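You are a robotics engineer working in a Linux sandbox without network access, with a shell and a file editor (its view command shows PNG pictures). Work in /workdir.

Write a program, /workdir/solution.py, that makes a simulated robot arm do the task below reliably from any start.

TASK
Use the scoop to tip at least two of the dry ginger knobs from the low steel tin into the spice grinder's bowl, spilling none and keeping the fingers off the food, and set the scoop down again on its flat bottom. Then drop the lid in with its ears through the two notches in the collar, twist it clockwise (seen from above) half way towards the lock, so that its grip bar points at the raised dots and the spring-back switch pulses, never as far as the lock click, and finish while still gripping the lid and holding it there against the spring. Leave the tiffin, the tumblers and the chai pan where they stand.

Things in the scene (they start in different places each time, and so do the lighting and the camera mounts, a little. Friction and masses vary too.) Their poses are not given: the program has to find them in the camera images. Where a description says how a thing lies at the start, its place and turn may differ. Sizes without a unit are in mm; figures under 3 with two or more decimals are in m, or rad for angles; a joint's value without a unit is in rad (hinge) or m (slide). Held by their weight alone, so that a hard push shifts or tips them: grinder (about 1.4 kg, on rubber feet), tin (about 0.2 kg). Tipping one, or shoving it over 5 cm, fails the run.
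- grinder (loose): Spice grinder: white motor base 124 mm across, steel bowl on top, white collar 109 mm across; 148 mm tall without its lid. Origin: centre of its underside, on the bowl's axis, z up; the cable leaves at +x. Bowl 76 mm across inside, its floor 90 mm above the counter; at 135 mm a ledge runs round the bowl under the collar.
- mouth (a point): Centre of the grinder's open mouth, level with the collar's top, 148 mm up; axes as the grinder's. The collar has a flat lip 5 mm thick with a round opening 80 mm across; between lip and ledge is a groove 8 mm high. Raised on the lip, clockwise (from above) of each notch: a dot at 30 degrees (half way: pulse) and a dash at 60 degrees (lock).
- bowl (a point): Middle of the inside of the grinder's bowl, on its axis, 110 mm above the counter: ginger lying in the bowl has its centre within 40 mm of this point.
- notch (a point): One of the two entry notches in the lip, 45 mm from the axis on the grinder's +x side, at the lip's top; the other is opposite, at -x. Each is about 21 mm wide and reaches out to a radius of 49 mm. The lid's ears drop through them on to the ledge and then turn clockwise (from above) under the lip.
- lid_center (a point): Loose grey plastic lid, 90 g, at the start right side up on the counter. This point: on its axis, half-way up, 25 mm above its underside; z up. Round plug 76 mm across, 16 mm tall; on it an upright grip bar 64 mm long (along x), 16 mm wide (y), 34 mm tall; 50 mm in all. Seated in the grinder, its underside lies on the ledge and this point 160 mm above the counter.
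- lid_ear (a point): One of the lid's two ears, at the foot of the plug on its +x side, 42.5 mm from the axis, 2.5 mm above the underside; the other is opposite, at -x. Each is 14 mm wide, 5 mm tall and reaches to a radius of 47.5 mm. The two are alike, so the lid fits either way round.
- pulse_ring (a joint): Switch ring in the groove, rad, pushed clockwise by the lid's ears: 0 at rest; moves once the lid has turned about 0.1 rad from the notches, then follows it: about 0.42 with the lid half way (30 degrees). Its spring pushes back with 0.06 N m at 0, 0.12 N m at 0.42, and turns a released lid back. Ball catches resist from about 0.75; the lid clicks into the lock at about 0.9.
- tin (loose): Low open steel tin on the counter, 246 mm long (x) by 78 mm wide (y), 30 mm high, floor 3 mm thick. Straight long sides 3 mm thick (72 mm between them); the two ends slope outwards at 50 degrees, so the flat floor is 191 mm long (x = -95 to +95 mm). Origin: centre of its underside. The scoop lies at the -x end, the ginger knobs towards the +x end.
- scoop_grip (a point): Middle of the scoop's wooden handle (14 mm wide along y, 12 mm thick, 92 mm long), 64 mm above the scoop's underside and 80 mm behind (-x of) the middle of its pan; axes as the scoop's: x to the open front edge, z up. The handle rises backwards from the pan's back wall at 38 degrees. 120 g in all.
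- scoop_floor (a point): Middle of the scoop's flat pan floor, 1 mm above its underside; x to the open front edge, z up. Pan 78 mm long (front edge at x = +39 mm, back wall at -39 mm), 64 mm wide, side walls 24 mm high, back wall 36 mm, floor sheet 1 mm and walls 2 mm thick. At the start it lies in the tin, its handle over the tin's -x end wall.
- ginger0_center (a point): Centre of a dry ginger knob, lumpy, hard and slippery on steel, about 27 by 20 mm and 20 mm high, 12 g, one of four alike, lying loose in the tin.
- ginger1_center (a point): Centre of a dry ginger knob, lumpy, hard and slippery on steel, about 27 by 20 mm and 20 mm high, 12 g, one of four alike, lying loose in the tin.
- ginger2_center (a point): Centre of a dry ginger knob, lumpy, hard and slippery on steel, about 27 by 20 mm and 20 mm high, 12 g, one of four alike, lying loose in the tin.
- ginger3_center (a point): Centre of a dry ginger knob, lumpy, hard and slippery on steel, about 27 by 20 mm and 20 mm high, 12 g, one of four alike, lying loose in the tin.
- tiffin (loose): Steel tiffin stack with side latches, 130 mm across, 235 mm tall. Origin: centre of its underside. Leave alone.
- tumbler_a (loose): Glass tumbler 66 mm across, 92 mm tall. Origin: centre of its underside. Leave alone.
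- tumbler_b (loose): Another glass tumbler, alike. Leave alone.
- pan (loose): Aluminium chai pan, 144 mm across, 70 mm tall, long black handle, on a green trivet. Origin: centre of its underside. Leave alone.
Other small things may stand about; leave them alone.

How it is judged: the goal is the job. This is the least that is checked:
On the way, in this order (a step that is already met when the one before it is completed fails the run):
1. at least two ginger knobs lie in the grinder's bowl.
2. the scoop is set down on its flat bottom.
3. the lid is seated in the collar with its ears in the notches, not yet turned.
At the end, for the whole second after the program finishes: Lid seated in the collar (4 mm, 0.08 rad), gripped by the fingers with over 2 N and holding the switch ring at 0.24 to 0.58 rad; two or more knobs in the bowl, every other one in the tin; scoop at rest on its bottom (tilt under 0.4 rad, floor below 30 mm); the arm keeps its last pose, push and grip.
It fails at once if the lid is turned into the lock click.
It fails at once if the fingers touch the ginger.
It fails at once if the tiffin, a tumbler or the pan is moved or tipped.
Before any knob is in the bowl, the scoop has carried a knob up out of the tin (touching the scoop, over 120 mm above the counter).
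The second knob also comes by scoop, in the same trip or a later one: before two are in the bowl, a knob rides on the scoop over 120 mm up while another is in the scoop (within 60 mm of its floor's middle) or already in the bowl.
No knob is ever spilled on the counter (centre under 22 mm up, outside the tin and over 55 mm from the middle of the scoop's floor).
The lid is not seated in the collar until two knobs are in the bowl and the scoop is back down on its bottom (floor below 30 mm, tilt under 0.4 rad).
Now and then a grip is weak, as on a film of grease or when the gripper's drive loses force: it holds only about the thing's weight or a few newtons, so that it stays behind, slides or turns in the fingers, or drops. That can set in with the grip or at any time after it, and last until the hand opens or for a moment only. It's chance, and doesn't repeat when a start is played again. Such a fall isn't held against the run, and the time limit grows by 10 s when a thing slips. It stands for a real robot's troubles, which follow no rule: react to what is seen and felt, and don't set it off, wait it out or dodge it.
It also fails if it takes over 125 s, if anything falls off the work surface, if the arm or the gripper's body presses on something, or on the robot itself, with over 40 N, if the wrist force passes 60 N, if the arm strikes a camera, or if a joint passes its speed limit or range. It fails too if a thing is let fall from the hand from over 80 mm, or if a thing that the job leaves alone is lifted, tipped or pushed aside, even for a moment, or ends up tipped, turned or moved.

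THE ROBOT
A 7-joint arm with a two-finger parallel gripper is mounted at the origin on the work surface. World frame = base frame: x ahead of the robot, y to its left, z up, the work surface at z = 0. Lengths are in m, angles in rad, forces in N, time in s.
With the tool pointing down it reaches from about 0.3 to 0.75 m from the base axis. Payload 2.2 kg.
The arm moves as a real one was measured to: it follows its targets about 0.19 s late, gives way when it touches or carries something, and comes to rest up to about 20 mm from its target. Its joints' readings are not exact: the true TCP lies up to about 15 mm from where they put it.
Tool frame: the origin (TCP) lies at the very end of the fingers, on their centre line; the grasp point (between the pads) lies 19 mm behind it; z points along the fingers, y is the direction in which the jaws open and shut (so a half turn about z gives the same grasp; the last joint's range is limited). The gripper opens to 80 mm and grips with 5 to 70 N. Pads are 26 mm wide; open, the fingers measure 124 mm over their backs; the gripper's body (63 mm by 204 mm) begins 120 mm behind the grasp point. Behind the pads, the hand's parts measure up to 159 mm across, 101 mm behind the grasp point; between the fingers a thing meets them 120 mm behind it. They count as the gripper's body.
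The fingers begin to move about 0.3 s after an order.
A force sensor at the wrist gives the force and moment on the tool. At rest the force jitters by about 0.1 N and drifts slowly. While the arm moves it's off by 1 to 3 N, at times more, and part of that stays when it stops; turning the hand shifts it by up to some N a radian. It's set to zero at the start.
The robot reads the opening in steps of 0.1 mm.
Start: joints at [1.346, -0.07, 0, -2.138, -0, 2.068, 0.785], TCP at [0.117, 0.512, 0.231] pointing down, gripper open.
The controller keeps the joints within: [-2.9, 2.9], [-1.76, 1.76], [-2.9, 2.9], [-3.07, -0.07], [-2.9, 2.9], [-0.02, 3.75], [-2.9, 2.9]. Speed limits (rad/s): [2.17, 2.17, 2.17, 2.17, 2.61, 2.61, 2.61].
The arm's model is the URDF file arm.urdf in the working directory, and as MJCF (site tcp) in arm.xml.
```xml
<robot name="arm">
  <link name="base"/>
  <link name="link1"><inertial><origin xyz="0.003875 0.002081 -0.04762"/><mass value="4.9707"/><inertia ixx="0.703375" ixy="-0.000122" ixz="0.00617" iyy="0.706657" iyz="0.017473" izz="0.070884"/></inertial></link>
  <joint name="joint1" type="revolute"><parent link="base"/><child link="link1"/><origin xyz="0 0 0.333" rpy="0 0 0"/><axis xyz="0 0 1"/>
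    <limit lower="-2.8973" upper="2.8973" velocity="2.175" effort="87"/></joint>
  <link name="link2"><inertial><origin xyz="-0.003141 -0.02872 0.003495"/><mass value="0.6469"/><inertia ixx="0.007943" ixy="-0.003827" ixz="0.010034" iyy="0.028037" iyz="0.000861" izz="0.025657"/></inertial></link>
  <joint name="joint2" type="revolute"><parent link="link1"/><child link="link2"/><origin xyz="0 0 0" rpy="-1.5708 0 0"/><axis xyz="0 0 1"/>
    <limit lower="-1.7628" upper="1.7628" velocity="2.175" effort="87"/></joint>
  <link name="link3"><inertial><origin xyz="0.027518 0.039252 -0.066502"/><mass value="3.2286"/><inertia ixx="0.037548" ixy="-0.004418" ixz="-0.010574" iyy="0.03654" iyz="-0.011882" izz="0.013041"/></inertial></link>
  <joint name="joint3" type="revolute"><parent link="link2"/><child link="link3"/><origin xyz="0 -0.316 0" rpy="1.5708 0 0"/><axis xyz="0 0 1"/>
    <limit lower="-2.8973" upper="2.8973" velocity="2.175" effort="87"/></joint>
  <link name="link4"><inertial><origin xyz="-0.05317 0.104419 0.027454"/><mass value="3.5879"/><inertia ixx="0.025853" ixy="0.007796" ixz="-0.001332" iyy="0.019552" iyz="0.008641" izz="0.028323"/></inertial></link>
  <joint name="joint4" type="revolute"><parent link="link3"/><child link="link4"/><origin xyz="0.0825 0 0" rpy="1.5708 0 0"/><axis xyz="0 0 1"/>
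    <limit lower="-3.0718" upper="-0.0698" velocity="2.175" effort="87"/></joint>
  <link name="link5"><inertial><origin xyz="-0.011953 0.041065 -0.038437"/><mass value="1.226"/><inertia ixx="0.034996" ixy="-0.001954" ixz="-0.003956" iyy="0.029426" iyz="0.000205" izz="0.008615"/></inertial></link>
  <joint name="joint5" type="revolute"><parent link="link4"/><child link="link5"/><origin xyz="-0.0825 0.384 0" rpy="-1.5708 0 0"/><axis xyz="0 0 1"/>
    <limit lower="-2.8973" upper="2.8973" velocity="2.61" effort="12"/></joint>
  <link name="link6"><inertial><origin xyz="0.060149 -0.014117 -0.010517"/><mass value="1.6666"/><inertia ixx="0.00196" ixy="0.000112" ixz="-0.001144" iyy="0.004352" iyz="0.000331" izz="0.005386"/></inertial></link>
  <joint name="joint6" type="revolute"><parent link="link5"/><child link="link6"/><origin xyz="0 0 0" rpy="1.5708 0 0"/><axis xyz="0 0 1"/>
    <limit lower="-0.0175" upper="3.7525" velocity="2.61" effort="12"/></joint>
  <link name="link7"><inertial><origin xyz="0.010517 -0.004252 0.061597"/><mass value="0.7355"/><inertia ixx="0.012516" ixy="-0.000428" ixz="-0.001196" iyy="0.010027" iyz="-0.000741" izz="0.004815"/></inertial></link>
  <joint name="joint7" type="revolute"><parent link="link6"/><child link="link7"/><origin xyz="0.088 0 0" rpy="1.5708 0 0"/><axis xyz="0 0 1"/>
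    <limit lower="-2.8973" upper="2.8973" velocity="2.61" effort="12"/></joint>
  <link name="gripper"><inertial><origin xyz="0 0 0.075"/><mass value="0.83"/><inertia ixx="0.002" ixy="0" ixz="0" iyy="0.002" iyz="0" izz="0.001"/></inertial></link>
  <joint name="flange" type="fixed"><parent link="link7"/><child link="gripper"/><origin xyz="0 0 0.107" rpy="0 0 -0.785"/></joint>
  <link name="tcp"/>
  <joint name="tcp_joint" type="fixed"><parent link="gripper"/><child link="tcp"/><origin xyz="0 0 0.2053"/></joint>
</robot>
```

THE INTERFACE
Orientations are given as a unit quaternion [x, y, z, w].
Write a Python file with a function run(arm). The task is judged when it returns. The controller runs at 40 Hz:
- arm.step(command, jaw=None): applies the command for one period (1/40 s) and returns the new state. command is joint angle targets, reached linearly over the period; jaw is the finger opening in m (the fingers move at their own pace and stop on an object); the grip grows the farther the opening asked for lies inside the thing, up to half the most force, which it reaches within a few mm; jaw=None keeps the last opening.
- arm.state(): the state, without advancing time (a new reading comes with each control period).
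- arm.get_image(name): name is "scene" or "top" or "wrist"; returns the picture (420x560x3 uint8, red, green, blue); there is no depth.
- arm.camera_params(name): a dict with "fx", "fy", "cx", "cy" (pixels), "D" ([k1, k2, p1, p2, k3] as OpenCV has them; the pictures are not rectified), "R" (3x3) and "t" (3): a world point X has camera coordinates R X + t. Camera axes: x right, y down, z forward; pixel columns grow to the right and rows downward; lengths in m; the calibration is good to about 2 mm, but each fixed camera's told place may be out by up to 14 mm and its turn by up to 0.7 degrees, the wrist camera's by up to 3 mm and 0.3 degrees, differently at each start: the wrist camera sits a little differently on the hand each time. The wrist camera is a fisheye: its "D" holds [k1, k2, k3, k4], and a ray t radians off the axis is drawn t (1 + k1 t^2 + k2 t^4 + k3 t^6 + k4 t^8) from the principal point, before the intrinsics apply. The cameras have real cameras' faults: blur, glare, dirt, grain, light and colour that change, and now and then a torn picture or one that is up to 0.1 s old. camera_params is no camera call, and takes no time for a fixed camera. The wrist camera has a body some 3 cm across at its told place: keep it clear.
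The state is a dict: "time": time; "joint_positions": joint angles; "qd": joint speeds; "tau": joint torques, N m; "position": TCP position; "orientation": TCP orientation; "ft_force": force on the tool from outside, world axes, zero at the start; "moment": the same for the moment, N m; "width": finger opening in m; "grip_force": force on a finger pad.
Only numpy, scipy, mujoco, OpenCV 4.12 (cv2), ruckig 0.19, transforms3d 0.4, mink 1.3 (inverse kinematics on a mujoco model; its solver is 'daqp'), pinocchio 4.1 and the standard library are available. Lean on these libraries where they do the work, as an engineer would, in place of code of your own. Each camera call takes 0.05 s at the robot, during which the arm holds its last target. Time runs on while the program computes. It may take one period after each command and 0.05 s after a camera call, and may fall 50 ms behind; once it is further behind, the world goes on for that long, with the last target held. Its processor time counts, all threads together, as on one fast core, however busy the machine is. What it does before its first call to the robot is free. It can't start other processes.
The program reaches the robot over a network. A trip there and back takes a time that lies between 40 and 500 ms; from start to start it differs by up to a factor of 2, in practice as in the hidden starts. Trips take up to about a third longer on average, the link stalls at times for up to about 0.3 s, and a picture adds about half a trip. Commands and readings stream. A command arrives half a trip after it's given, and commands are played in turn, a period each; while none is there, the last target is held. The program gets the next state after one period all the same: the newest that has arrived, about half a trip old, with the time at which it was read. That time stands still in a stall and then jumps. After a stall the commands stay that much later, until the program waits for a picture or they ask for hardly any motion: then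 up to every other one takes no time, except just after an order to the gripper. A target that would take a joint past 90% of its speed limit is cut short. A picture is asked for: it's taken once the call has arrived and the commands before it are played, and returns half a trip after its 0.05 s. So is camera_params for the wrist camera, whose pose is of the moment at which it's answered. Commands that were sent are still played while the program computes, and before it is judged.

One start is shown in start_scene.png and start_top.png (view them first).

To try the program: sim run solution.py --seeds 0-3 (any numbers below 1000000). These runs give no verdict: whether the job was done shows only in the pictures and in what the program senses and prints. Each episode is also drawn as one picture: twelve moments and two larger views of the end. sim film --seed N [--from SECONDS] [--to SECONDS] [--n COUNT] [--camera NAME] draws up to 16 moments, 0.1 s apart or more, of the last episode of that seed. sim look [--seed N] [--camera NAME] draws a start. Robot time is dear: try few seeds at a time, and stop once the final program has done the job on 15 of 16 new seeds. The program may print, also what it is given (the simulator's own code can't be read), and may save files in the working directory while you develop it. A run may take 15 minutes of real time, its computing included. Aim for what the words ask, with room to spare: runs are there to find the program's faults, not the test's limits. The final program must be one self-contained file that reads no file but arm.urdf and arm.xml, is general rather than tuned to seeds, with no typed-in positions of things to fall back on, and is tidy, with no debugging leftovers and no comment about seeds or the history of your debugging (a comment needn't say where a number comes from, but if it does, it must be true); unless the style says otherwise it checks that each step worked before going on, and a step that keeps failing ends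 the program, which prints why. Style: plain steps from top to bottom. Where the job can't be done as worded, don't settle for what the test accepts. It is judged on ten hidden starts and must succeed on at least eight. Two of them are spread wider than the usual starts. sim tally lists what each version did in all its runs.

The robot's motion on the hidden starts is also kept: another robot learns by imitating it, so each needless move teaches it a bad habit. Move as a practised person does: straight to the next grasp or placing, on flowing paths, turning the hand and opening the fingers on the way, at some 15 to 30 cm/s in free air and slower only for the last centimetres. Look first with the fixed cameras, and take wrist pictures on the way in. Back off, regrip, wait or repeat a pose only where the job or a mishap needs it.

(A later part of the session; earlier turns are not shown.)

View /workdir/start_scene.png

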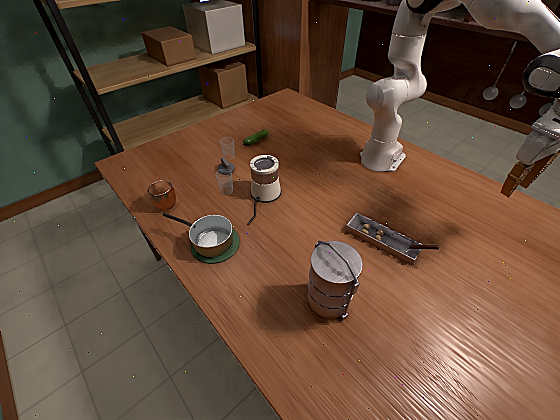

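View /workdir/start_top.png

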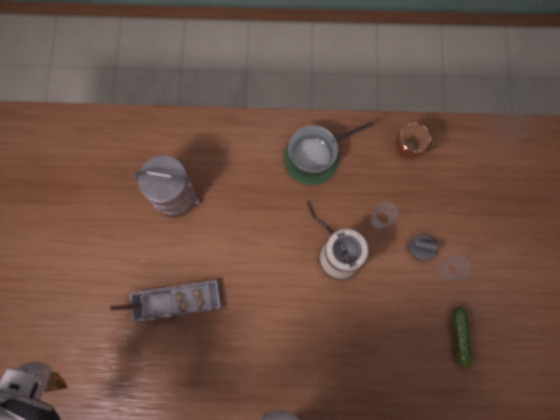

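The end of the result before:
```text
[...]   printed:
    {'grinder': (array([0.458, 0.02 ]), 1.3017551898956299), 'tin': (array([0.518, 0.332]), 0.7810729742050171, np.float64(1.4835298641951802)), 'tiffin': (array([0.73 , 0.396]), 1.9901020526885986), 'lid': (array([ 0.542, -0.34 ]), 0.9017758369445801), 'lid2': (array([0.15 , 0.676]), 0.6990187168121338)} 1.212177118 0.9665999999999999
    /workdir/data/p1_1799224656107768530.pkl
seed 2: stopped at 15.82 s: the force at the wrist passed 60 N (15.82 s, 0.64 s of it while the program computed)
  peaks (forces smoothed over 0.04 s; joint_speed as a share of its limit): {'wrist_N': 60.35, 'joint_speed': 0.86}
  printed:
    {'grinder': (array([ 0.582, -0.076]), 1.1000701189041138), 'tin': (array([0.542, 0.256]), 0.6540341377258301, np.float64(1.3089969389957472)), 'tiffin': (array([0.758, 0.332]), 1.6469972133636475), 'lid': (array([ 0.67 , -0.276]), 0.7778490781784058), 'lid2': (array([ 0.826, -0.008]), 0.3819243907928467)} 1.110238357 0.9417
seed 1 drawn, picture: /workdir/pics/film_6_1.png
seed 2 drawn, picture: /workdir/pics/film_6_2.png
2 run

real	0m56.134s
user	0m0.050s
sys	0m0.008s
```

View /workdir/pics/film_6_2.png

```bash
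cd /workdir; python -c "import matplotlib" ; cat > dev/v2.py <<'E'
import pickle,glob,cv2,numpy as np
np.set_printoptions(precision=1,suppress=True,linewidth=200)
d=pickle.load(open(sorted(glob.glob('data/p1*'))[0],'rb'))
P=[p for p in d['pics'] if p['cam']=='wrist'][1:]
print([p['tag'] for p in P])
ims=[cv2.resize(p['im'][:340,90:490,::-1],None,fx=1.5,fy=1.5,interpolation=cv2.INTER_CUBIC) for p in P]
ims+=[ims[0]*0]*(9-len(ims))
cv2.imwrite('pics/a.png',np.vstack([np.hstack(ims[i*3:i*3+3]) for i in range(3)]))
for l in d['log'][::6]:
    print('%.2f'%l['time'],l['T'][:3,3]*1e3,(l['position']-l['T'][:3,3])*1e3,(l['joint_positions']-l['cmd'])*1e3,l['ft_force'],'%.4f'%l['width'])
E
python dev/v2.py
```

View /workdir/pics/a.png

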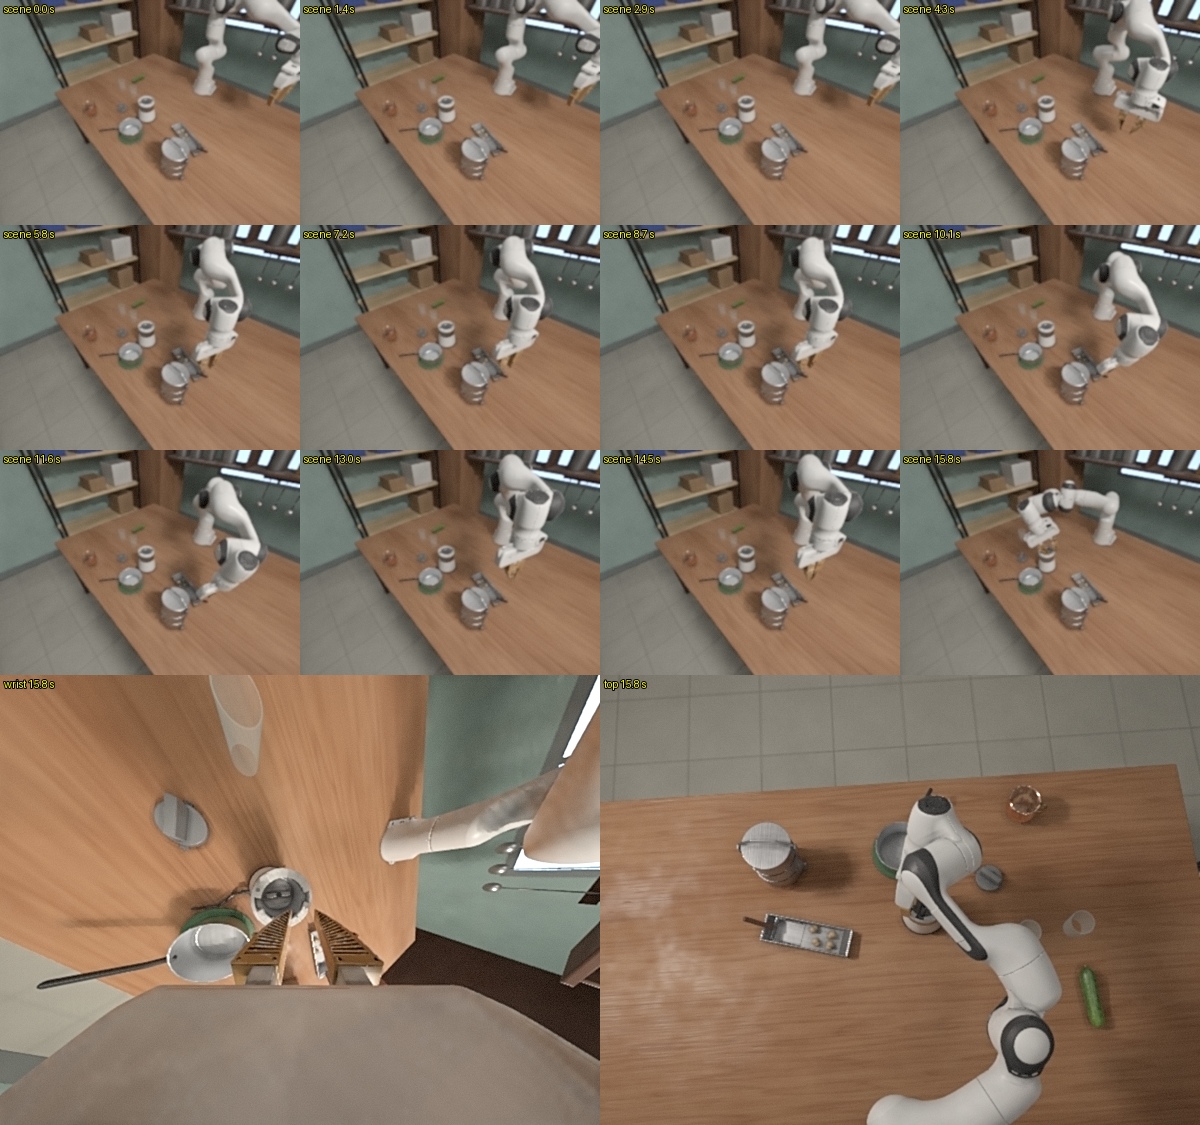

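```text
['tin1', 'tin2', 'tin3', 'closed', 'gr1', 'gr2', 'lid1', 'lid2']
2.10 [116.9 511.3 229. ] [0. 0. 0.] [-0. -0.  0.  0.  0.  0.  0.] [0.  0.1 0.3] 0.0805
2.26 [116.9 511.3 229. ] [ 0. -0. -0.] [-0.  0. -0. -0.  0. -0. -0.] [-0.1  0.1  0.2] 0.0805
2.39 [116.9 511.3 229. ] [-0. -0. -0.] [ 0.  0.  0.  0. -0. -0. -0.] [-0.  -0.1  0.2] 0.0805
2.52 [119.3 511.  228.4] [-2.4  0.2 -0.1] [  4.5  -0.    0.1  -0.   -0.   -1.2 -12.9] [-0.2  0.2  0.3] 0.0805
2.71 [130.6 509.6 226. ] [-13.7   1.3   1.3] [ 25.8  -4.2   0.3  -0.7  -0.1  -6.7 -73.4] [-0.   0.1  0. ] 0.0805
2.83 [154.3 506.8 220.9] [-37.5   4.2   6.3] [  70.4  -19.3    0.5   -5.1   -0.3  -17.7 -201.6] [-0.   0.4 -0.2] 0.0805
2.98 [191.1 502.3 212.9] [-73.3   8.3  14. ] [ 138.1  -48.8   -1.   -19.7   -0.6  -33.3 -395.5] [-1.3  0.4 -0.1] 0.0783
3.16 [239.  496.5 202.6] [-109.7   10.8   21.9] [ 203.8  -93.8   -4.5  -52.8   -1.   -50.  -590.2] [ 0.1 -0.5  0.2] 0.0615
3.29 [294.2 489.9 190.7] [-147.5   13.8   30.2] [ 264.  -156.4   -6.2 -111.1   -1.3  -56.6 -806.1] [-0.8  1.4 -0.9] 0.0484
3.39 [352.  482.9 178.2] [-185.    17.1   37.9] [  315.5  -233.5    -7.4  -195.7    -1.6   -48.6 -1026.7] [-1.1 -0.9  0.1] 0.0454
3.61 [407.2 476.2 166.3] [-177.    11.5   35.1] [  278.2  -281.6   -11.3  -282.4    -1.6    -8.5 -1012.2] [-1.8  0.1 -2.9] 0.0450
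3.76 [455.1 470.5 156. ] [-171.     8.5   34.4] [  247.8  -314.3   -13.7  -347.7    -1.3    24.9 -1007.7] [-0.5  0.7 -0.8] 0.0450
3.89 [491.9 466.  148.1] [-157.8    5.3   31.9] [ 127.2 -324.9   85.1 -385.   -52.8   54.1 -936.9] [-4.1 -0.1 -0.7] 0.0450
4.06 [515.7 463.2 142.9] [-120.6    0.1   23.6] [-270.  -338.2  510.5 -363.4 -315.   104.1 -607.3] [-1.3  2.3  0.3] 0.0450
4.21 [526.9 461.8 140.5] [-82.2  -2.9  14.1] [-439.9 -328.9  687.5 -307.1 -454.4  148.2 -310.9] [-1.2  0.9  0.1] 0.0450
4.35 [529.3 461.5 140. ] [-48.4  -6.7   3.6] [-459.1 -271.8  670.  -230.9 -449.8  153.8 -108.9] [-0.6  2.3  1.5] 0.0450
4.51 [529.3 461.5 140. ] [-26.8 -15.5  -9.6] [-305.  -192.4  435.5 -163.6 -286.   120.1  -58.4] [-2.2  3.3  0.5] 0.0450
4.65 [529.3 461.5 140. ] [-12.5 -18.8 -15.8] [-130.4 -101.2  182.1 -108.8 -103.4   73.   -49.4] [-0.1  0.5 -0.4] 0.0450
4.80 [529.3 461.5 140. ] [ -2.4 -11.5 -12.4] [-35.5 -35.   52.6 -59.9 -26.6  47.  -37.6] [-1.7  2.9  0.5] 0.0450
4.96 [529.3 461.5 140. ] [-3.  -2.1 -7.8] [ -6.1 -18.4  25.6 -37.8 -17.6  37.3 -20.3] [-3.2  2.9  0. ] 0.0450
5.09 [529.3 461.5 140. ] [-2.6 -1.5 -6.1] [ -2.7 -17.2  20.8 -34.1 -16.8  34.2 -18.6] [-2.6  3.3  0.3] 0.0450
5.24 [529.3 461.5 140. ] [-1.3 -3.4 -5.4] [ -2.7 -17.   16.7 -34.1 -16.1  32.5 -18.6] [-2.2  3.5 -0.1] 0.0450
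6.06 [529.3 461.5 140. ] [-1.1 -3.8 -5.6] [ -2.8 -17.2  16.8 -35.8 -16.6  33.8 -19.5] [-2.5  3.1  0.1] 0.0450
6.19 [529.3 461.5 140. ] [-1.1 -3.8 -5.6] [ -3.6 -22.1  21.6 -46.1 -21.3  43.5 -25.1] [-2.5  3.2  0.1] 0.0450
6.35 [529.3 461.5 140. ] [-1.  -3.8 -5.6] [ -4.4 -27.   26.3 -56.3 -26.1  53.1 -30.6] [-2.5  3.   0.1] 0.0450
6.51 [529.3 461.5 140. ] [-1.4 -3.5 -5.2] [ -5.3 -31.3  30.2 -64.3 -28.4  59.2 -36.2] [-2.2  2.8 -0. ] 0.0450
6.64 [529.3 461.5 140. ] [-1.4 -2.7 -3.8] [ -6.  -33.5  31.7 -66.6 -28.5  59.8 -41.8] [-2.3  2.9  0.1] 0.0450
6.80 [529.3 461.5 140. ] [-1.2 -1.6 -1.8] [ -6.9 -33.3  31.  -63.  -26.3  55.2 -47.4] [-2.5  3.2 -0.6] 0.0450
6.94 [529.3 461.5 140. ] [-0.9 -0.6 -0.4] [ -7.7 -32.   30.1 -58.2 -24.2  50.3 -52.9] [-2.3  3.3  0.1] 0.0450
7.09 [529.3 461.5 140. ] [-0.5  0.4  0.8] [ -8.5 -29.   28.2 -50.5 -21.   43.1 -58.5] [-2.2  2.9 -0.1] 0.0450
7.24 [529.3 461.5 140. ] [-0.   1.2  1.7] [ -9.2 -25.2  26.1 -42.  -18.   36.  -64.1] [-2.4  2.7 -0.2] 0.0450
7.39 [529.3 461.5 140. ] [0.4 1.7 2.1] [ -9.6 -20.8  23.6 -33.7 -15.4  29.7 -69.7] [-2.5  2.5  0.1] 0.0450
7.54 [529.3 461.5 140. ] [0.7 1.9 2. ] [ -9.4 -16.6  21.4 -26.9 -13.5  25.1 -75.2] [-2.8  2.9  0.1] 0.0450
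7.71 [529.3 461.5 140. ] [0.8 1.9 1.6] [ -9.1 -12.8  19.3 -21.5 -12.   21.2 -80.8] [-2.3  2.9  0.1] 0.0450
7.86 [529.3 461.5 140. ] [0.8 1.7 1.2] [ -9.2  -9.4  17.8 -16.5 -10.4  17.4 -86.4] [-2.3  2.9  0.1] 0.0450
8.00 [529.3 461.5 140. ] [0.7 1.7 1. ] [ -9.3  -6.1  16.4 -11.6  -8.8  13.5 -91.9] [-2.3  2.9  0.4] 0.0450
8.84 [529.3 461.5 139.5] [0.7 1.6 1.2] [-13.5 -12.2  23.2 -16.8 -11.8  19.3 -92.9] [-2.2  2.9  0.4] 0.0450
9.03 [529.3 461.5 136.1] [0.7 1.6 4.7] [-39.6 -63.8  72.2 -61.8 -35.6  66.2 -92.9] [-2.2  2.9  0.3] 0.0450
9.18 [529.3 461.5 129.2] [ 0.7  1.6 11.6] [ -75.6 -172.1  164.  -158.9  -88.1  163.9  -92.9] [-2.2  2.9  0.4] 0.0450
9.31 [529.3 461.5 120.8] [ 0.9  0.9 19.4] [ -92.3 -313.   274.5 -293.5 -167.6  292.3  -92.9] [-2.1  3.3  0.2] 0.0450
9.48 [529.3 461.5 113.9] [-2.  -2.2 24.1] [ -67.2 -427.2  359.6 -417.  -249.4  388.   -92.9] [-2.3  2.8 -0.3] 0.0450
9.60 [529.3 461.5 110.5] [-5.7 -3.8 25.7] [ -29.7 -459.6  388.  -458.3 -290.9  403.1  -92.9] [-2.6  3.3  0.6] 0.0450
9.77 [529.3 461.5 110. ] [-9.2 -3.2 21.3] [   9.5 -353.   293.2 -364.6 -227.8  293.2  -92.9] [-2.3  2.9  1. ] 0.0450
9.92 [529.3 461.5 110. ] [-9.9  0.4 14.7] [  24.7 -217.4  180.2 -239.7 -136.2  174.1  -92.9] [-2.4  3.6 -0.2] 0.0450
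10.07 [529.3 461.5 110. ] [-10.    4.5   6.1] [  25.4  -98.9   82.  -130.3  -55.2   84.7  -92.9] [-1.2  3.5 -0.1] 0.0450
10.23 [529.3 461.5 110. ] [-10.7   7.2  -3.5] [ 25.4 -30.   33.3 -68.2 -23.7  47.4 -92.9] [-2.4  3.5  0.2] 0.0450
10.38 [529.3 461.5 110. ] [-10.5   7.4  -6. ] [ 25.1 -12.1  21.8 -51.  -20.7  39.3 -92.9] [-2.3  3.5 -0.4] 0.0450
10.53 [529.3 461.5 110. ] [-9.5  7.  -4.1] [ 22.8 -10.6  17.5 -44.8 -20.   34.7 -92.9] [-2.3  3.1 -0.3] 0.0450
10.68 [529.3 461.5 110. ] [-8.3  6.3 -3. ] [ 19.8 -10.6  15.8 -41.5 -19.3  32.8 -92.9] [-2.3  3.1 -0.4] 0.0450
11.56 [529.3 461.5 110.5] [-8.3  6.3 -3.3] [ 18.7  -7.5  13.  -38.1 -16.1  30.2 -92.9] [-2.   3.3 -0.5] 0.0450
11.72 [529.3 461.5 121. ] [ -8.3   6.4 -13.8] [ 13.1  51.1 -36.    4.4  36.4  -2.9 -92.9] [-2.1  3.2 -0.5] 0.0450
11.88 [529.3 461.5 148.5] [ -8.3   6.4 -41.3] [   6.   182.9 -123.9   94.8  131.4  -69.   -92.9] [-2.1  3.3 -0.6] 0.0450
12.03 [529.3 461.5 186.6] [ -8.3   6.3 -79.3] [   6.8  334.7 -199.3  185.9  211.9 -131.9  -92.9] [-2.   3.2 -0.6] 0.0450
12.11 [529.3 461.5 222.3] [  -8.     6.1 -114.6] [  14.3  456.  -248.3  246.7  258.8 -172.4  -92.9] [-2.1  3.8 -1.9] 0.0422
12.32 [529.3 461.5 244.3] [   2.3    3.  -115.2] [  15.3  449.  -215.5  243.8  194.9 -147.2  -92.9] [-2.2  3.1 -3.3] 0.0227
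12.49 [529.3 461.5 250. ] [ 11.3   1.8 -74. ] [  10.4  313.5 -145.7  175.8  110.2  -93.4  -92.9] [-3.7  3.4  0.8] 0.0052
12.62 [529.3 461.5 250. ] [ 11.4   1.1 -33.8] [  4.  187.9 -97.3 119.2  64.8 -65.9 -92.9] [-2.2  2.6  1.5] 0.0004
12.78 [529.3 461.5 250. ] [ 6.5  0.5 -2.1] [ -0.1  82.2 -58.7  68.8  37.2 -48.5 -92.9] [-2.7  1.7  2.8] 0.0004
12.91 [529.3 461.5 250. ] [1.4 1.  7.9] [ -0.2  37.1 -38.8  40.8  28.1 -39.3 -92.9] [-1.7  2.5  1.2] 0.0004
13.79 [529.3 461.1 250. ] [-3.1  4.3 -0.2] [ -0.3  30.7 -19.7  21.3  26.7 -24.1 -92.9] [-2.1  3.2  0.1] 0.0004
13.93 [527.6 451.9 250. ] [-1.4 13.5 -0.2] [ -2.3  70.4 -38.4  68.6  61.3 -49.2 -92.9] [-2.1  3.2  0. ] 0.0004
14.07 [522.7 424.1 250. ] [ 3.5 41.3 -0.2] [  -6.3  178.4  -76.2  196.9  148.9 -113.3  -92.9] [-2.1  3.3  0.2] 0.0004
14.23 [514.2 376.4 250. ] [12.9 87.9 -0.4] [ -11.3  337.4  -99.5  379.5  263.5 -192.8  -92.9] [-2.6  3.3  1.1] 0.0004
14.38 [503.1 314.3 250. ] [ 28.2 141.1  -2.2] [ -39.3  501.6  -52.8  547.5  360.9 -241.8  -92.9] [-2.7  4.   0.8] 0.0081
14.52 [491.2 246.9 250. ] [ 45.7 186.6  -2.8] [-155.6 -242.1  414.4  631.3 -513.6 -223.   597.5] [-3.4  6.  -0.5] 0.0211
14.70 [480.1 184.8 250. ] [ 62.2 189.2   1.9] [ 972.   601.1 -883.9  595.2  309.2 -178.4   -6.2] [-0.9  4.5 -0.9] 0.0395
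14.84 [471.6 137.1 250. ] [ 68.2 173.   10. ] [1073.3  514.4 -909.   506.   186.8 -126.9   78.2] [-1.2  4.   0. ] 0.0447
15.01 [466.7 109.3 250. ] [ 47.3 156.3   6. ] [1183.2  392.  -985.3  378.2  147.   -97.1  117. ] [-2.8  0.1  3.5] 0.0450
15.15 [465.  100.1 250. ] [ 29.6 146.7 -22.8] [1041.7  344.5 -830.8  297.1  127.4  -66.6  135.1] [-2.9  2.3 -1.2] 0.0450
15.29 [465.   99.7 250. ] [ 23.5 122.8 -39.6] [ 797.5  309.2 -612.4  241.5   99.1  -44.6  131.1] [-3.3  5.2 -2.4] 0.0450
15.46 [465.   99.7 250. ] [ 23.4  78.2 -33. ] [ 477.5  232.2 -363.3  180.8   62.3  -36.8   92. ] [-2.1  4.1 -0.9] 0.0450
15.53 [465.   99.7 250. ] [ 22.4  52.3 -23.4] [ 329.   183.2 -257.6  147.6   45.8  -36.8   64.5] [-1.8  4.4  0.1] 0.0450
15.72 [465.   99.7 250. ] [11.9 -0.9 -0.2] [ 63.8  62.2 -80.5  64.4  20.8 -36.8   5.5] [-2.7  0.4  0.4] 0.0450
15.82 [465.   99.7 250. ] [ 4.6 -4.8  4.9] [ 28.6  25.4 -48.2  36.2  17.2 -35.3   1.9] [-2.7  2.1  0.3] 0.0450
15.97 [465.   99.7 250. ] [-0.2  2.3  2.8] [ 25.3  15.4 -26.7  19.7  16.2 -26.6   1.9] [-2.1  3.   0.2] 0.0450
16.19 [465.   99.7 250. ] [-1.7  4.1 -0.2] [ 24.9  15.4 -21.1  12.1  15.1 -20.3   1.9] [-2.2  2.8  0. ] 0.0450
16.92 [465.   99.5 249.9] [-1.5  3.7 -0.1] [ 23.9  15.5 -21.1  12.4  15.  -20.1   6. ] [-2.2  2.9  0.3] 0.0450
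17.10 [464.8  98.  248.7] [-1.3  5.2  1. ] [ 26.8  15.9 -20.9  15.8  15.  -23.1  40. ] [-2.2  3.   0.3] 0.0450
17.21 [464.5  94.3 245.9] [-1.   8.9  3.8] [ 34.2  17.  -20.7  24.3  15.1 -30.6 125.5] [-2.3  3.   0.3] 0.0450
17.42 [463.9  88.  241.2] [-0.3 14.8  8.4] [ 46.7  18.4 -20.5  37.8  13.3 -42.5 265.6] [-2.3  2.9  0. ] 0.0450
17.52 [463.2  79.4 234.7] [ 0.5 22.6 14.2] [ 63.1  19.5 -20.4  54.2  12.7 -57.5 439.7] [-1.7  3.3  0. ] 0.0450
17.68 [462.3  69.1 227. ] [ 1.3 29.7 19.4] [ 77.9  19.9 -20.3  68.6  12.4 -71.8 607.3] [-2.8  3.   0.3] 0.0450
17.86 [461.3  58.  218.6] [ 2.4 35.9 24. ] [ 91.2  18.9 -20.2  80.2  12.1 -84.2 745.1] [-0.7  3.4  1.3] 0.0450
17.98 [460.4  47.  210.4] [ 3.3 40.6 27.6] [101.6  16.6 -20.3  87.8  12.  -93.9 855.2] [-2.7  2.9 -0.1] 0.0450
18.12 [459.5  37.2 203. ] [ 3.9 41.  28.1] [103.1  13.3 -20.4  86.3  11.9 -95.6 879.5] [-2.6  2.6  0.7] 0.0450
18.31 [458.8  29.3 197. ] [ 3.7 35.  24.1] [ 91.4   9.9 -20.6  72.4  11.9 -84.4 762.7] [-2.3  2.7 -0.8] 0.0450
18.47 [458.3  23.9 192.9] [ 3.2 28.5 19.7] [ 78.1   7.  -20.8  57.7  11.8 -71.2 624.6] [-2.6  1.4  1.1] 0.0450
18.60 [458.1  21.  190.7] [ 2.5 22.1 15.5] [ 65.1   5.4 -21.   44.4  11.8 -58.1 486.1] [-3.4  1.   0.2] 0.0450
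18.77 [458.  20. 190.] [ 1.3 13.5  9.6] [ 47.    4.8 -21.1  27.6  11.8 -40.1 291.6] [-3.2  1.3  0.5] 0.0450
18.84 [458.  20. 190.] [ 0.8 10.3  7.4] [ 40.1   4.8 -21.1  21.3  11.8 -33.1 215.6] [-2.8  1.1  0.4] 0.0450
19.05 [458.  20. 190.] [-0.1  4.6  3.3] [ 27.9   4.8 -21.1   9.9  11.7 -20.4  75.4] [-2.6  0.4 -0.4] 0.0450
19.23 [458.  20. 190.] [-0.4  3.4  2.2] [ 25.2   4.8 -21.1   6.7  11.7 -16.7  31.8] [-2.1  0.2  0.2] 0.0450
19.33 [458.  20. 190.] [-0.4  3.3  2.2] [ 25.2   4.8 -21.1   6.4  11.7 -16.2  24.2] [-2.2  0.3  0.1] 0.0450
19.50 [458.  20. 190.] [-0.3  3.3  2.2] [ 25.2   4.8 -21.1   6.4  11.7 -16.   20.8] [-2.1  0.3  0.1] 0.0450
19.62 [458.  20. 190.] [-0.3  3.4  2.2] [ 25.2   4.8 -21.1   6.4  11.8 -16.   20.2] [-2.2  0.2 -0. ] 0.0450
19.82 [458.  20. 190.] [-0.3  3.3  2.2] [ 25.2   4.8 -21.1   6.4  11.7 -16.   20. ] [-2.2  0.2  0. ] 0.0450
20.51 [458.  20. 190.] [-0.3  3.3  2.2] [ 33.7   9.9 -31.6  14.9  18.1 -26.4  43.5] [-2.1  0.2 -0.1] 0.0450
20.73 [458.  20. 190.] [-0.3  3.4  2.2] [ 43.9  16.  -44.1  25.   25.8 -39.   71.8] [-2.2  0.1  0.1] 0.0450
20.88 [458.  20. 190.] [0.2 3.2 2. ] [ 53.3  22.2 -55.5  34.3  32.2 -48.8  93.2] [-2.7 -0.5 -0.2] 0.0450
21.03 [458.  20. 190.] [1.2 2.7 0.8] [ 56.   28.3 -58.1  39.1  33.2 -49.4  95.7] [-2.1  0.3 -0. ] 0.0450
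21.15 [458.  20. 190.] [ 1.7  2.3 -0.5] [ 57.4  34.4 -59.1  42.8  33.7 -49.1  97. ] [-2.1  0.3 -0.8] 0.0450
21.33 [458.  20. 190.] [ 2.8  1.3 -2.6] [ 50.8  40.5 -50.2  41.4  28.3 -38.8  76.3] [-2.1  0.4  0.1] 0.0450
21.44 [458.  20. 190.] [ 3.3  0.8 -3.8] [ 46.   46.7 -43.8  41.4  24.6 -31.5  62.1] [-2.1 -0.2  0.1] 0.0450
21.63 [458.  20. 190.] [ 3.7 -0.1 -5.4] [ 35.6  51.5 -30.8  37.3  17.3 -18.3  34.5] [-1.9 -0.   0.1] 0.0450
21.77 [458.  20. 190.] [ 3.2 -0.5 -5.3] [ 27.9  52.5 -21.5  33.1  12.2  -9.6  14.8] [-1.7  0.2  0.1] 0.0450
21.91 [458.  20. 190.] [ 2.4 -0.9 -4.4] [ 21.4  50.3 -13.8  28.3   8.2  -3.4  -1. ] [-2.6 -0.1  0.1] 0.0450
22.08 [458.  20. 190.] [ 1.5 -1.3 -2.8] [ 16.1  44.5  -7.9  22.2   5.1   2.  -13.3] [-1.9  0.2 -0.1] 0.0450
22.23 [458.  20. 190.] [ 1.1 -1.7 -1.2] [ 10.6  38.   -2.3  16.5   2.1   7.4 -25.2] [-1.8  0.2 -0. ] 0.0450
22.32 [458.  20. 190.] [ 1.  -1.9 -0.4] [  5.1  33.1   3.2  11.9  -0.9  12.8 -37.1] [-2.   0.2 -0.1] 0.0450
22.52 [458.6  20.  190. ] [ 0.6 -2.5  1.1] [  1.5  26.2   6.    7.4  -2.4  15.6 -42.9] [-2.2  0.   0.3] 0.0450
22.68 [460.  20. 190.] [-0.6 -3.   1.5] [  1.6  20.9   4.7   2.9  -2.4  15.8 -37.5] [-2.   0.1  0.4] 0.0450
22.82 [460.  20. 190.] [-0.6 -3.8  1.5] [  1.6  20.9   2.8   2.9  -2.4  15.8 -28.9] [-2.   0.2  0.3] 0.0450
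22.98 [460.  20. 190.] [-0.6 -4.6  1.5] [  1.5  20.9   0.9   2.9  -2.4  15.7 -22.1] [-2.   0.4  0.3] 0.0450
23.12 [460.  20. 190.] [-0.6 -4.7  1.5] [  1.6  20.9   0.5   2.9  -2.4  15.7 -20.5] [-2.2  0.6  0.2] 0.0450
23.25 [461.4  20.  190. ] [-2.  -4.7  1.5] [  1.7  16.5   0.6  -1.6  -2.4  15.9 -19.9] [-2.3  0.5  0.3] 0.0450
23.43 [462.  20. 190.] [-2.6 -4.7  1.6] [  1.8  14.9   0.6  -3.3  -2.4  16.  -19.7] [-2.4  0.6  0.3] 0.0450
23.57 [462.  20. 190.] [-2.6 -4.7  1.5] [  1.8  14.9   0.6  -3.3  -2.4  16.  -19.7] [-2.1  0.5  0.3] 0.0450
23.73 [462.  20. 190.] [-2.6 -4.7  1.5] [  1.8  14.9   0.6  -3.3  -2.4  16.  -19.7] [-2.2  0.6  0.2] 0.0450
23.87 [462.  20. 190.] [-2.6 -4.8  1.5] [  1.7  14.9   0.6  -3.3  -2.4  16.  -19.7] [-2.3  0.6  0.3] 0.0450
24.02 [462.  22. 190.] [-2.6 -6.7  1.5] [ -2.5  14.6   0.5  -3.6  -2.4  16.  -23.9] [-2.2  0.6  0.2] 0.0450
24.18 [462.  22. 190.] [-2.6 -6.7  1.6] [ -2.6  14.6   0.6  -3.6  -2.4  16.  -24. ] [-2.2  0.5  0.4] 0.0450
24.32 [462.  22. 190.] [-2.6 -6.7  1.6] [ -2.6  14.6   0.6  -3.6  -2.4  16.  -23.6] [-2.2  0.3  0.2] 0.0450
24.42 [462.  22. 190.] [-2.6 -6.7  1.5] [ -2.6  14.6   0.6  -3.6  -2.4  16.  -22.9] [-2.2  0.6  0.2] 0.0450
24.64 [462.   22.6 190. ] [-2.6 -7.3  1.5] [ -3.7  14.5   0.5  -3.7  -2.4  16.  -23.6] [-2.2  0.6  0.1] 0.0450
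24.77 [462.  24. 190.] [-2.6 -8.7  1.5] [ -6.9  14.3   0.6  -3.9  -2.4  16.  -26.7] [-2.1  0.5  0.2] 0.0450
24.93 [462.  24. 190.] [-2.6 -8.7  1.6] [ -6.9  14.3   0.6  -3.9  -2.4  16.  -26.6] [-2.2  0.7  0.1] 0.0450
25.07 [462.  24. 190.] [-2.6 -8.7  1.5] [ -6.9  14.3   0.5  -3.9  -2.4  16.  -26.1] [-2.1  0.5  0.1] 0.0450
25.23 [462.  24. 190.] [-2.6 -8.7  1.5] [ -6.9  14.3   0.6  -3.9  -2.4  16.  -25.2] [-2.2  0.5  0.2] 0.0450
25.38 [459.1  21.1 190. ] [ 0.3 -5.8  1.6] [ -1.1  23.4   0.7   5.6  -2.4  15.7 -19. ] [-2.1  0.6  0.2] 0.0450
25.50 [458.  20. 190.] [ 1.4 -4.7  1.5] [  1.4  26.9   0.6   9.1  -2.4  15.5 -16.7] [-2.2  0.5  0.2] 0.0450
25.65 [458.  20. 190.] [ 1.4 -4.7  1.6] [  1.4  26.9   0.6   9.2  -2.4  15.5 -16.6] [-2.1  0.7  0.2] 0.0450
25.82 [458.  20. 190.] [ 1.4 -4.7  1.5] [  1.4  26.9   0.6   9.1  -2.4  15.5 -16.7] [-2.2  0.6  0.2] 0.0450
25.98 [458.  20. 190.] [ 1.4 -4.7  1.5] [  1.4  27.    0.6   9.1  -2.4  15.7 -16.7] [-2.1  0.7  0.1] 0.0450
26.13 [458.  20. 193.] [ 1.4 -4.7 -1.4] [  1.4  30.8   0.6   4.9  -2.4  23.6 -16.7] [-2.2  0.6  0.1] 0.0450
26.26 [458.  20. 193.] [ 1.4 -4.7 -1.5] [  1.4  30.8   0.6   4.8  -2.4  23.7 -16.7] [-2.   0.7  0.2] 0.0450
26.43 [458.  20. 193.] [ 1.4 -4.7 -1.5] [  1.4  30.8   0.5   4.8  -2.4  23.8 -16.7] [-2.2  0.6  0.1] 0.0450
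26.56 [458.  20. 193.] [ 1.6 -4.7 -0.9] [  1.4  29.5   0.6   4.8  -2.4  23.8 -16.6] [-2.4  0.3 -0.3] 0.0450
26.73 [458.   20.  192.2] [ 1.9 -4.7  0.9] [  1.3  26.4   0.6   6.   -2.4  21.5 -16.7] [-2.3  0.3  0.2] 0.0450
26.80 [458.  20. 190.] [ 2.  -4.7  3.3] [  1.4  23.1   0.5   9.2  -2.4  15.6 -16.7] [-2.3  0.1  0.3] 0.0450
26.98 [458.  20. 190.] [ 2.  -4.7  3.3] [  1.4  23.    0.5   9.1  -2.4  15.6 -16.7] [-2.2  0.2  0.1] 0.0450
27.18 [458.  20. 190.] [ 2.  -4.7  3.3] [  1.4  23.1   0.6   9.2  -2.4  15.6 -16.7] [-2.2  0.1  0.1] 0.0450
27.26 [458.  20. 190.] [ 1.9 -4.7  3.3] [  1.4  23.1   0.6   9.1  -2.4  15.6 -16.7] [-2.2  0.1  0.2] 0.0450
27.47 [458.4  18.2 190.1] [ 1.2 -2.9  3. ] [  5.3  22.1   0.7   7.4  -2.3  15.7 -12.7] [-2.3  0.2 -0. ] 0.0450
27.63 [461.9   3.5 190.5] [-2.2 11.8  2.5] [36.9 13.3  1.2 -2.9 -2.2 17.2 19.3] [-2.2  0.3  0.1] 0.0450
27.77 [469.9 -31.  191.4] [-10.3  46.3   1.6] [109.8 -12.6   1.7 -32.8  -2.1  21.1  92.7] [-2.3  0.3  0.1] 0.0450
27.91 [482.3 -84.1 192.9] [-22.6  98.7   0.1] [216.1 -65.8   0.4 -94.6  -2.2  29.7 199.4] [-2.3  0.6 -0.2] 0.0450
28.07 [ 497.4 -148.8  194.7] [-37.5 153.6  -1.7] [ 314.5 -149.7   -1.3 -195.7   -2.3   46.9  314.2] [-1.7  2.2  0.1] 0.0450
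28.18 [ 512.9 -215.2  196.5] [-52.3 201.2  -2.8] [ 381.1 -253.8   -2.3 -326.9   -2.5   75.6  388.1] [-3.9  2.6  0.1] 0.0450
28.34 [ 526.4 -273.1  198.1] [-58.4 210.7   0.3] [ 364.2 -339.2   -6.6 -438.7   -2.5  112.7  372.2] [-1.   1.3 -0.2] 0.0450
28.52 [ 536.  -314.3  199.3] [-52.6 179.    5.4] [ 279.8 -352.6  -11.6 -469.4   -2.5  144.8  286.5] [-0.3  0.4  2.5] 0.0450
28.68 [ 540.9 -335.2  199.9] [-44.1 133.5   7.8] [ 194.3 -302.9  -14.8 -420.2   -2.4  147.5  201. ] [-2.8 -0.8  0.1] 0.0450
28.82 [ 542. -340.  200.] [-33.1  83.5   9.3] [ 118.9 -215.7  -15.  -311.7   -2.4  123.8  125.5] [-2.4  0.9 -0.3] 0.0450
28.98 [ 542. -340.  200.] [-21.8  35.   10.2] [  55.4 -117.6  -15.  -181.2   -2.4   88.1   63.1] [-2.7 -0.6  0.4] 0.0450
29.08 [ 542. -340.  200.] [-16.5  13.9   9.4] [  30.2  -68.7  -15.  -116.2   -2.4   69.1   38.6] [-2.  -2.1 -0.6] 0.0450
29.24 [ 542. -340.  200.] [-10.5  -1.9   7.6] [ 14.  -22.9 -15.  -56.3  -2.4  50.6  22.5] [-2.7 -0.2 -0.5] 0.0450
30.07 [ 542.  -340.   199.7] [-7.  -3.9  9.2] [ 13.5  -9.6 -14.1 -32.6  -2.4  37.4  21.5] [-2.2  0.2  0.3] 0.0450
30.24 [ 542.  -340.   192.9] [-7.  -3.9 15.9] [ 13.5 -15.2 -14.2 -22.9  -2.4  22.2  21.5] [-2.3  0.4  0.1] 0.0450
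30.38 [ 542.  -340.   175.2] [-7.  -3.9 33.6] [ 13.5 -31.3 -14.2   0.5  -2.4 -17.3  21.5] [-2.3  0.3  0.2] 0.0450
30.55 [ 542.  -340.   150.8] [-7.1 -3.9 57.8] [ 13.5 -56.3 -14.2  28.4  -2.4 -70.8  21.5] [-2.3  0.3  0.4] 0.0450
30.66 [ 542.  -340.   127.8] [-7.5 -3.6 78.2] [  13.5  -79.5  -14.2   50.3   -2.4 -119.9   21.5] [-2.5  0.5  0.9] 0.0450
30.85 [ 542.  -340.   113.6] [-8.4 -3.  75.4] [  13.5  -73.3  -14.2   55.8   -2.4 -134.7   21.5] [-3.4 -0.4  1. ] 0.0450
30.99 [ 542. -340.  110.] [-7.5 -3.4 55.9] [ 13.5 -49.  -14.2  39.7  -2.4 -98.1  21.5] [-1.2 -1.1 -0.1] 0.0450
31.16 [ 542. -340.  110.] [-7.2 -3.5 28.1] [ 13.5 -12.8 -14.2  19.1  -2.4 -46.3  21.5] [-2.8 -0.  -1.4] 0.0450
31.30 [ 542. -340.  110.] [-7.  -3.5 14.4] [ 13.5   6.9 -14.1  11.4  -2.4 -21.2  21.5] [-2.   0.5 -0.5] 0.0450
31.41 [ 542. -340.  110.] [-6.8 -3.7 10.9] [ 13.5  12.4 -14.1  10.1  -2.4 -14.6  21.5] [-2.2  0.  -0. ] 0.0450
31.59 [ 542. -340.  110.] [-6.3 -4.  10.9] [ 13.5  12.7 -14.2  10.   -2.4 -12.5  21.5] [-2.3  0.2  0.1] 0.0450
31.75 [ 542. -340.  110.] [-6.2 -4.  10.9] [ 13.5  12.7 -14.2  10.   -2.4 -12.2  21.5] [-2.4  0.1  0.2] 0.0450
31.89 [ 542. -340.  110.] [-6.2 -4.  10.9] [ 13.5  12.7 -14.1  10.1  -2.4 -12.2  21.5] [-2.4  0.2  0.1] 0.0450
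Traceback (most recent call last):
  File "<string>", line 1, in <module>
    import matplotlib
ModuleNotFoundError: No module named 'matplotlib'
```

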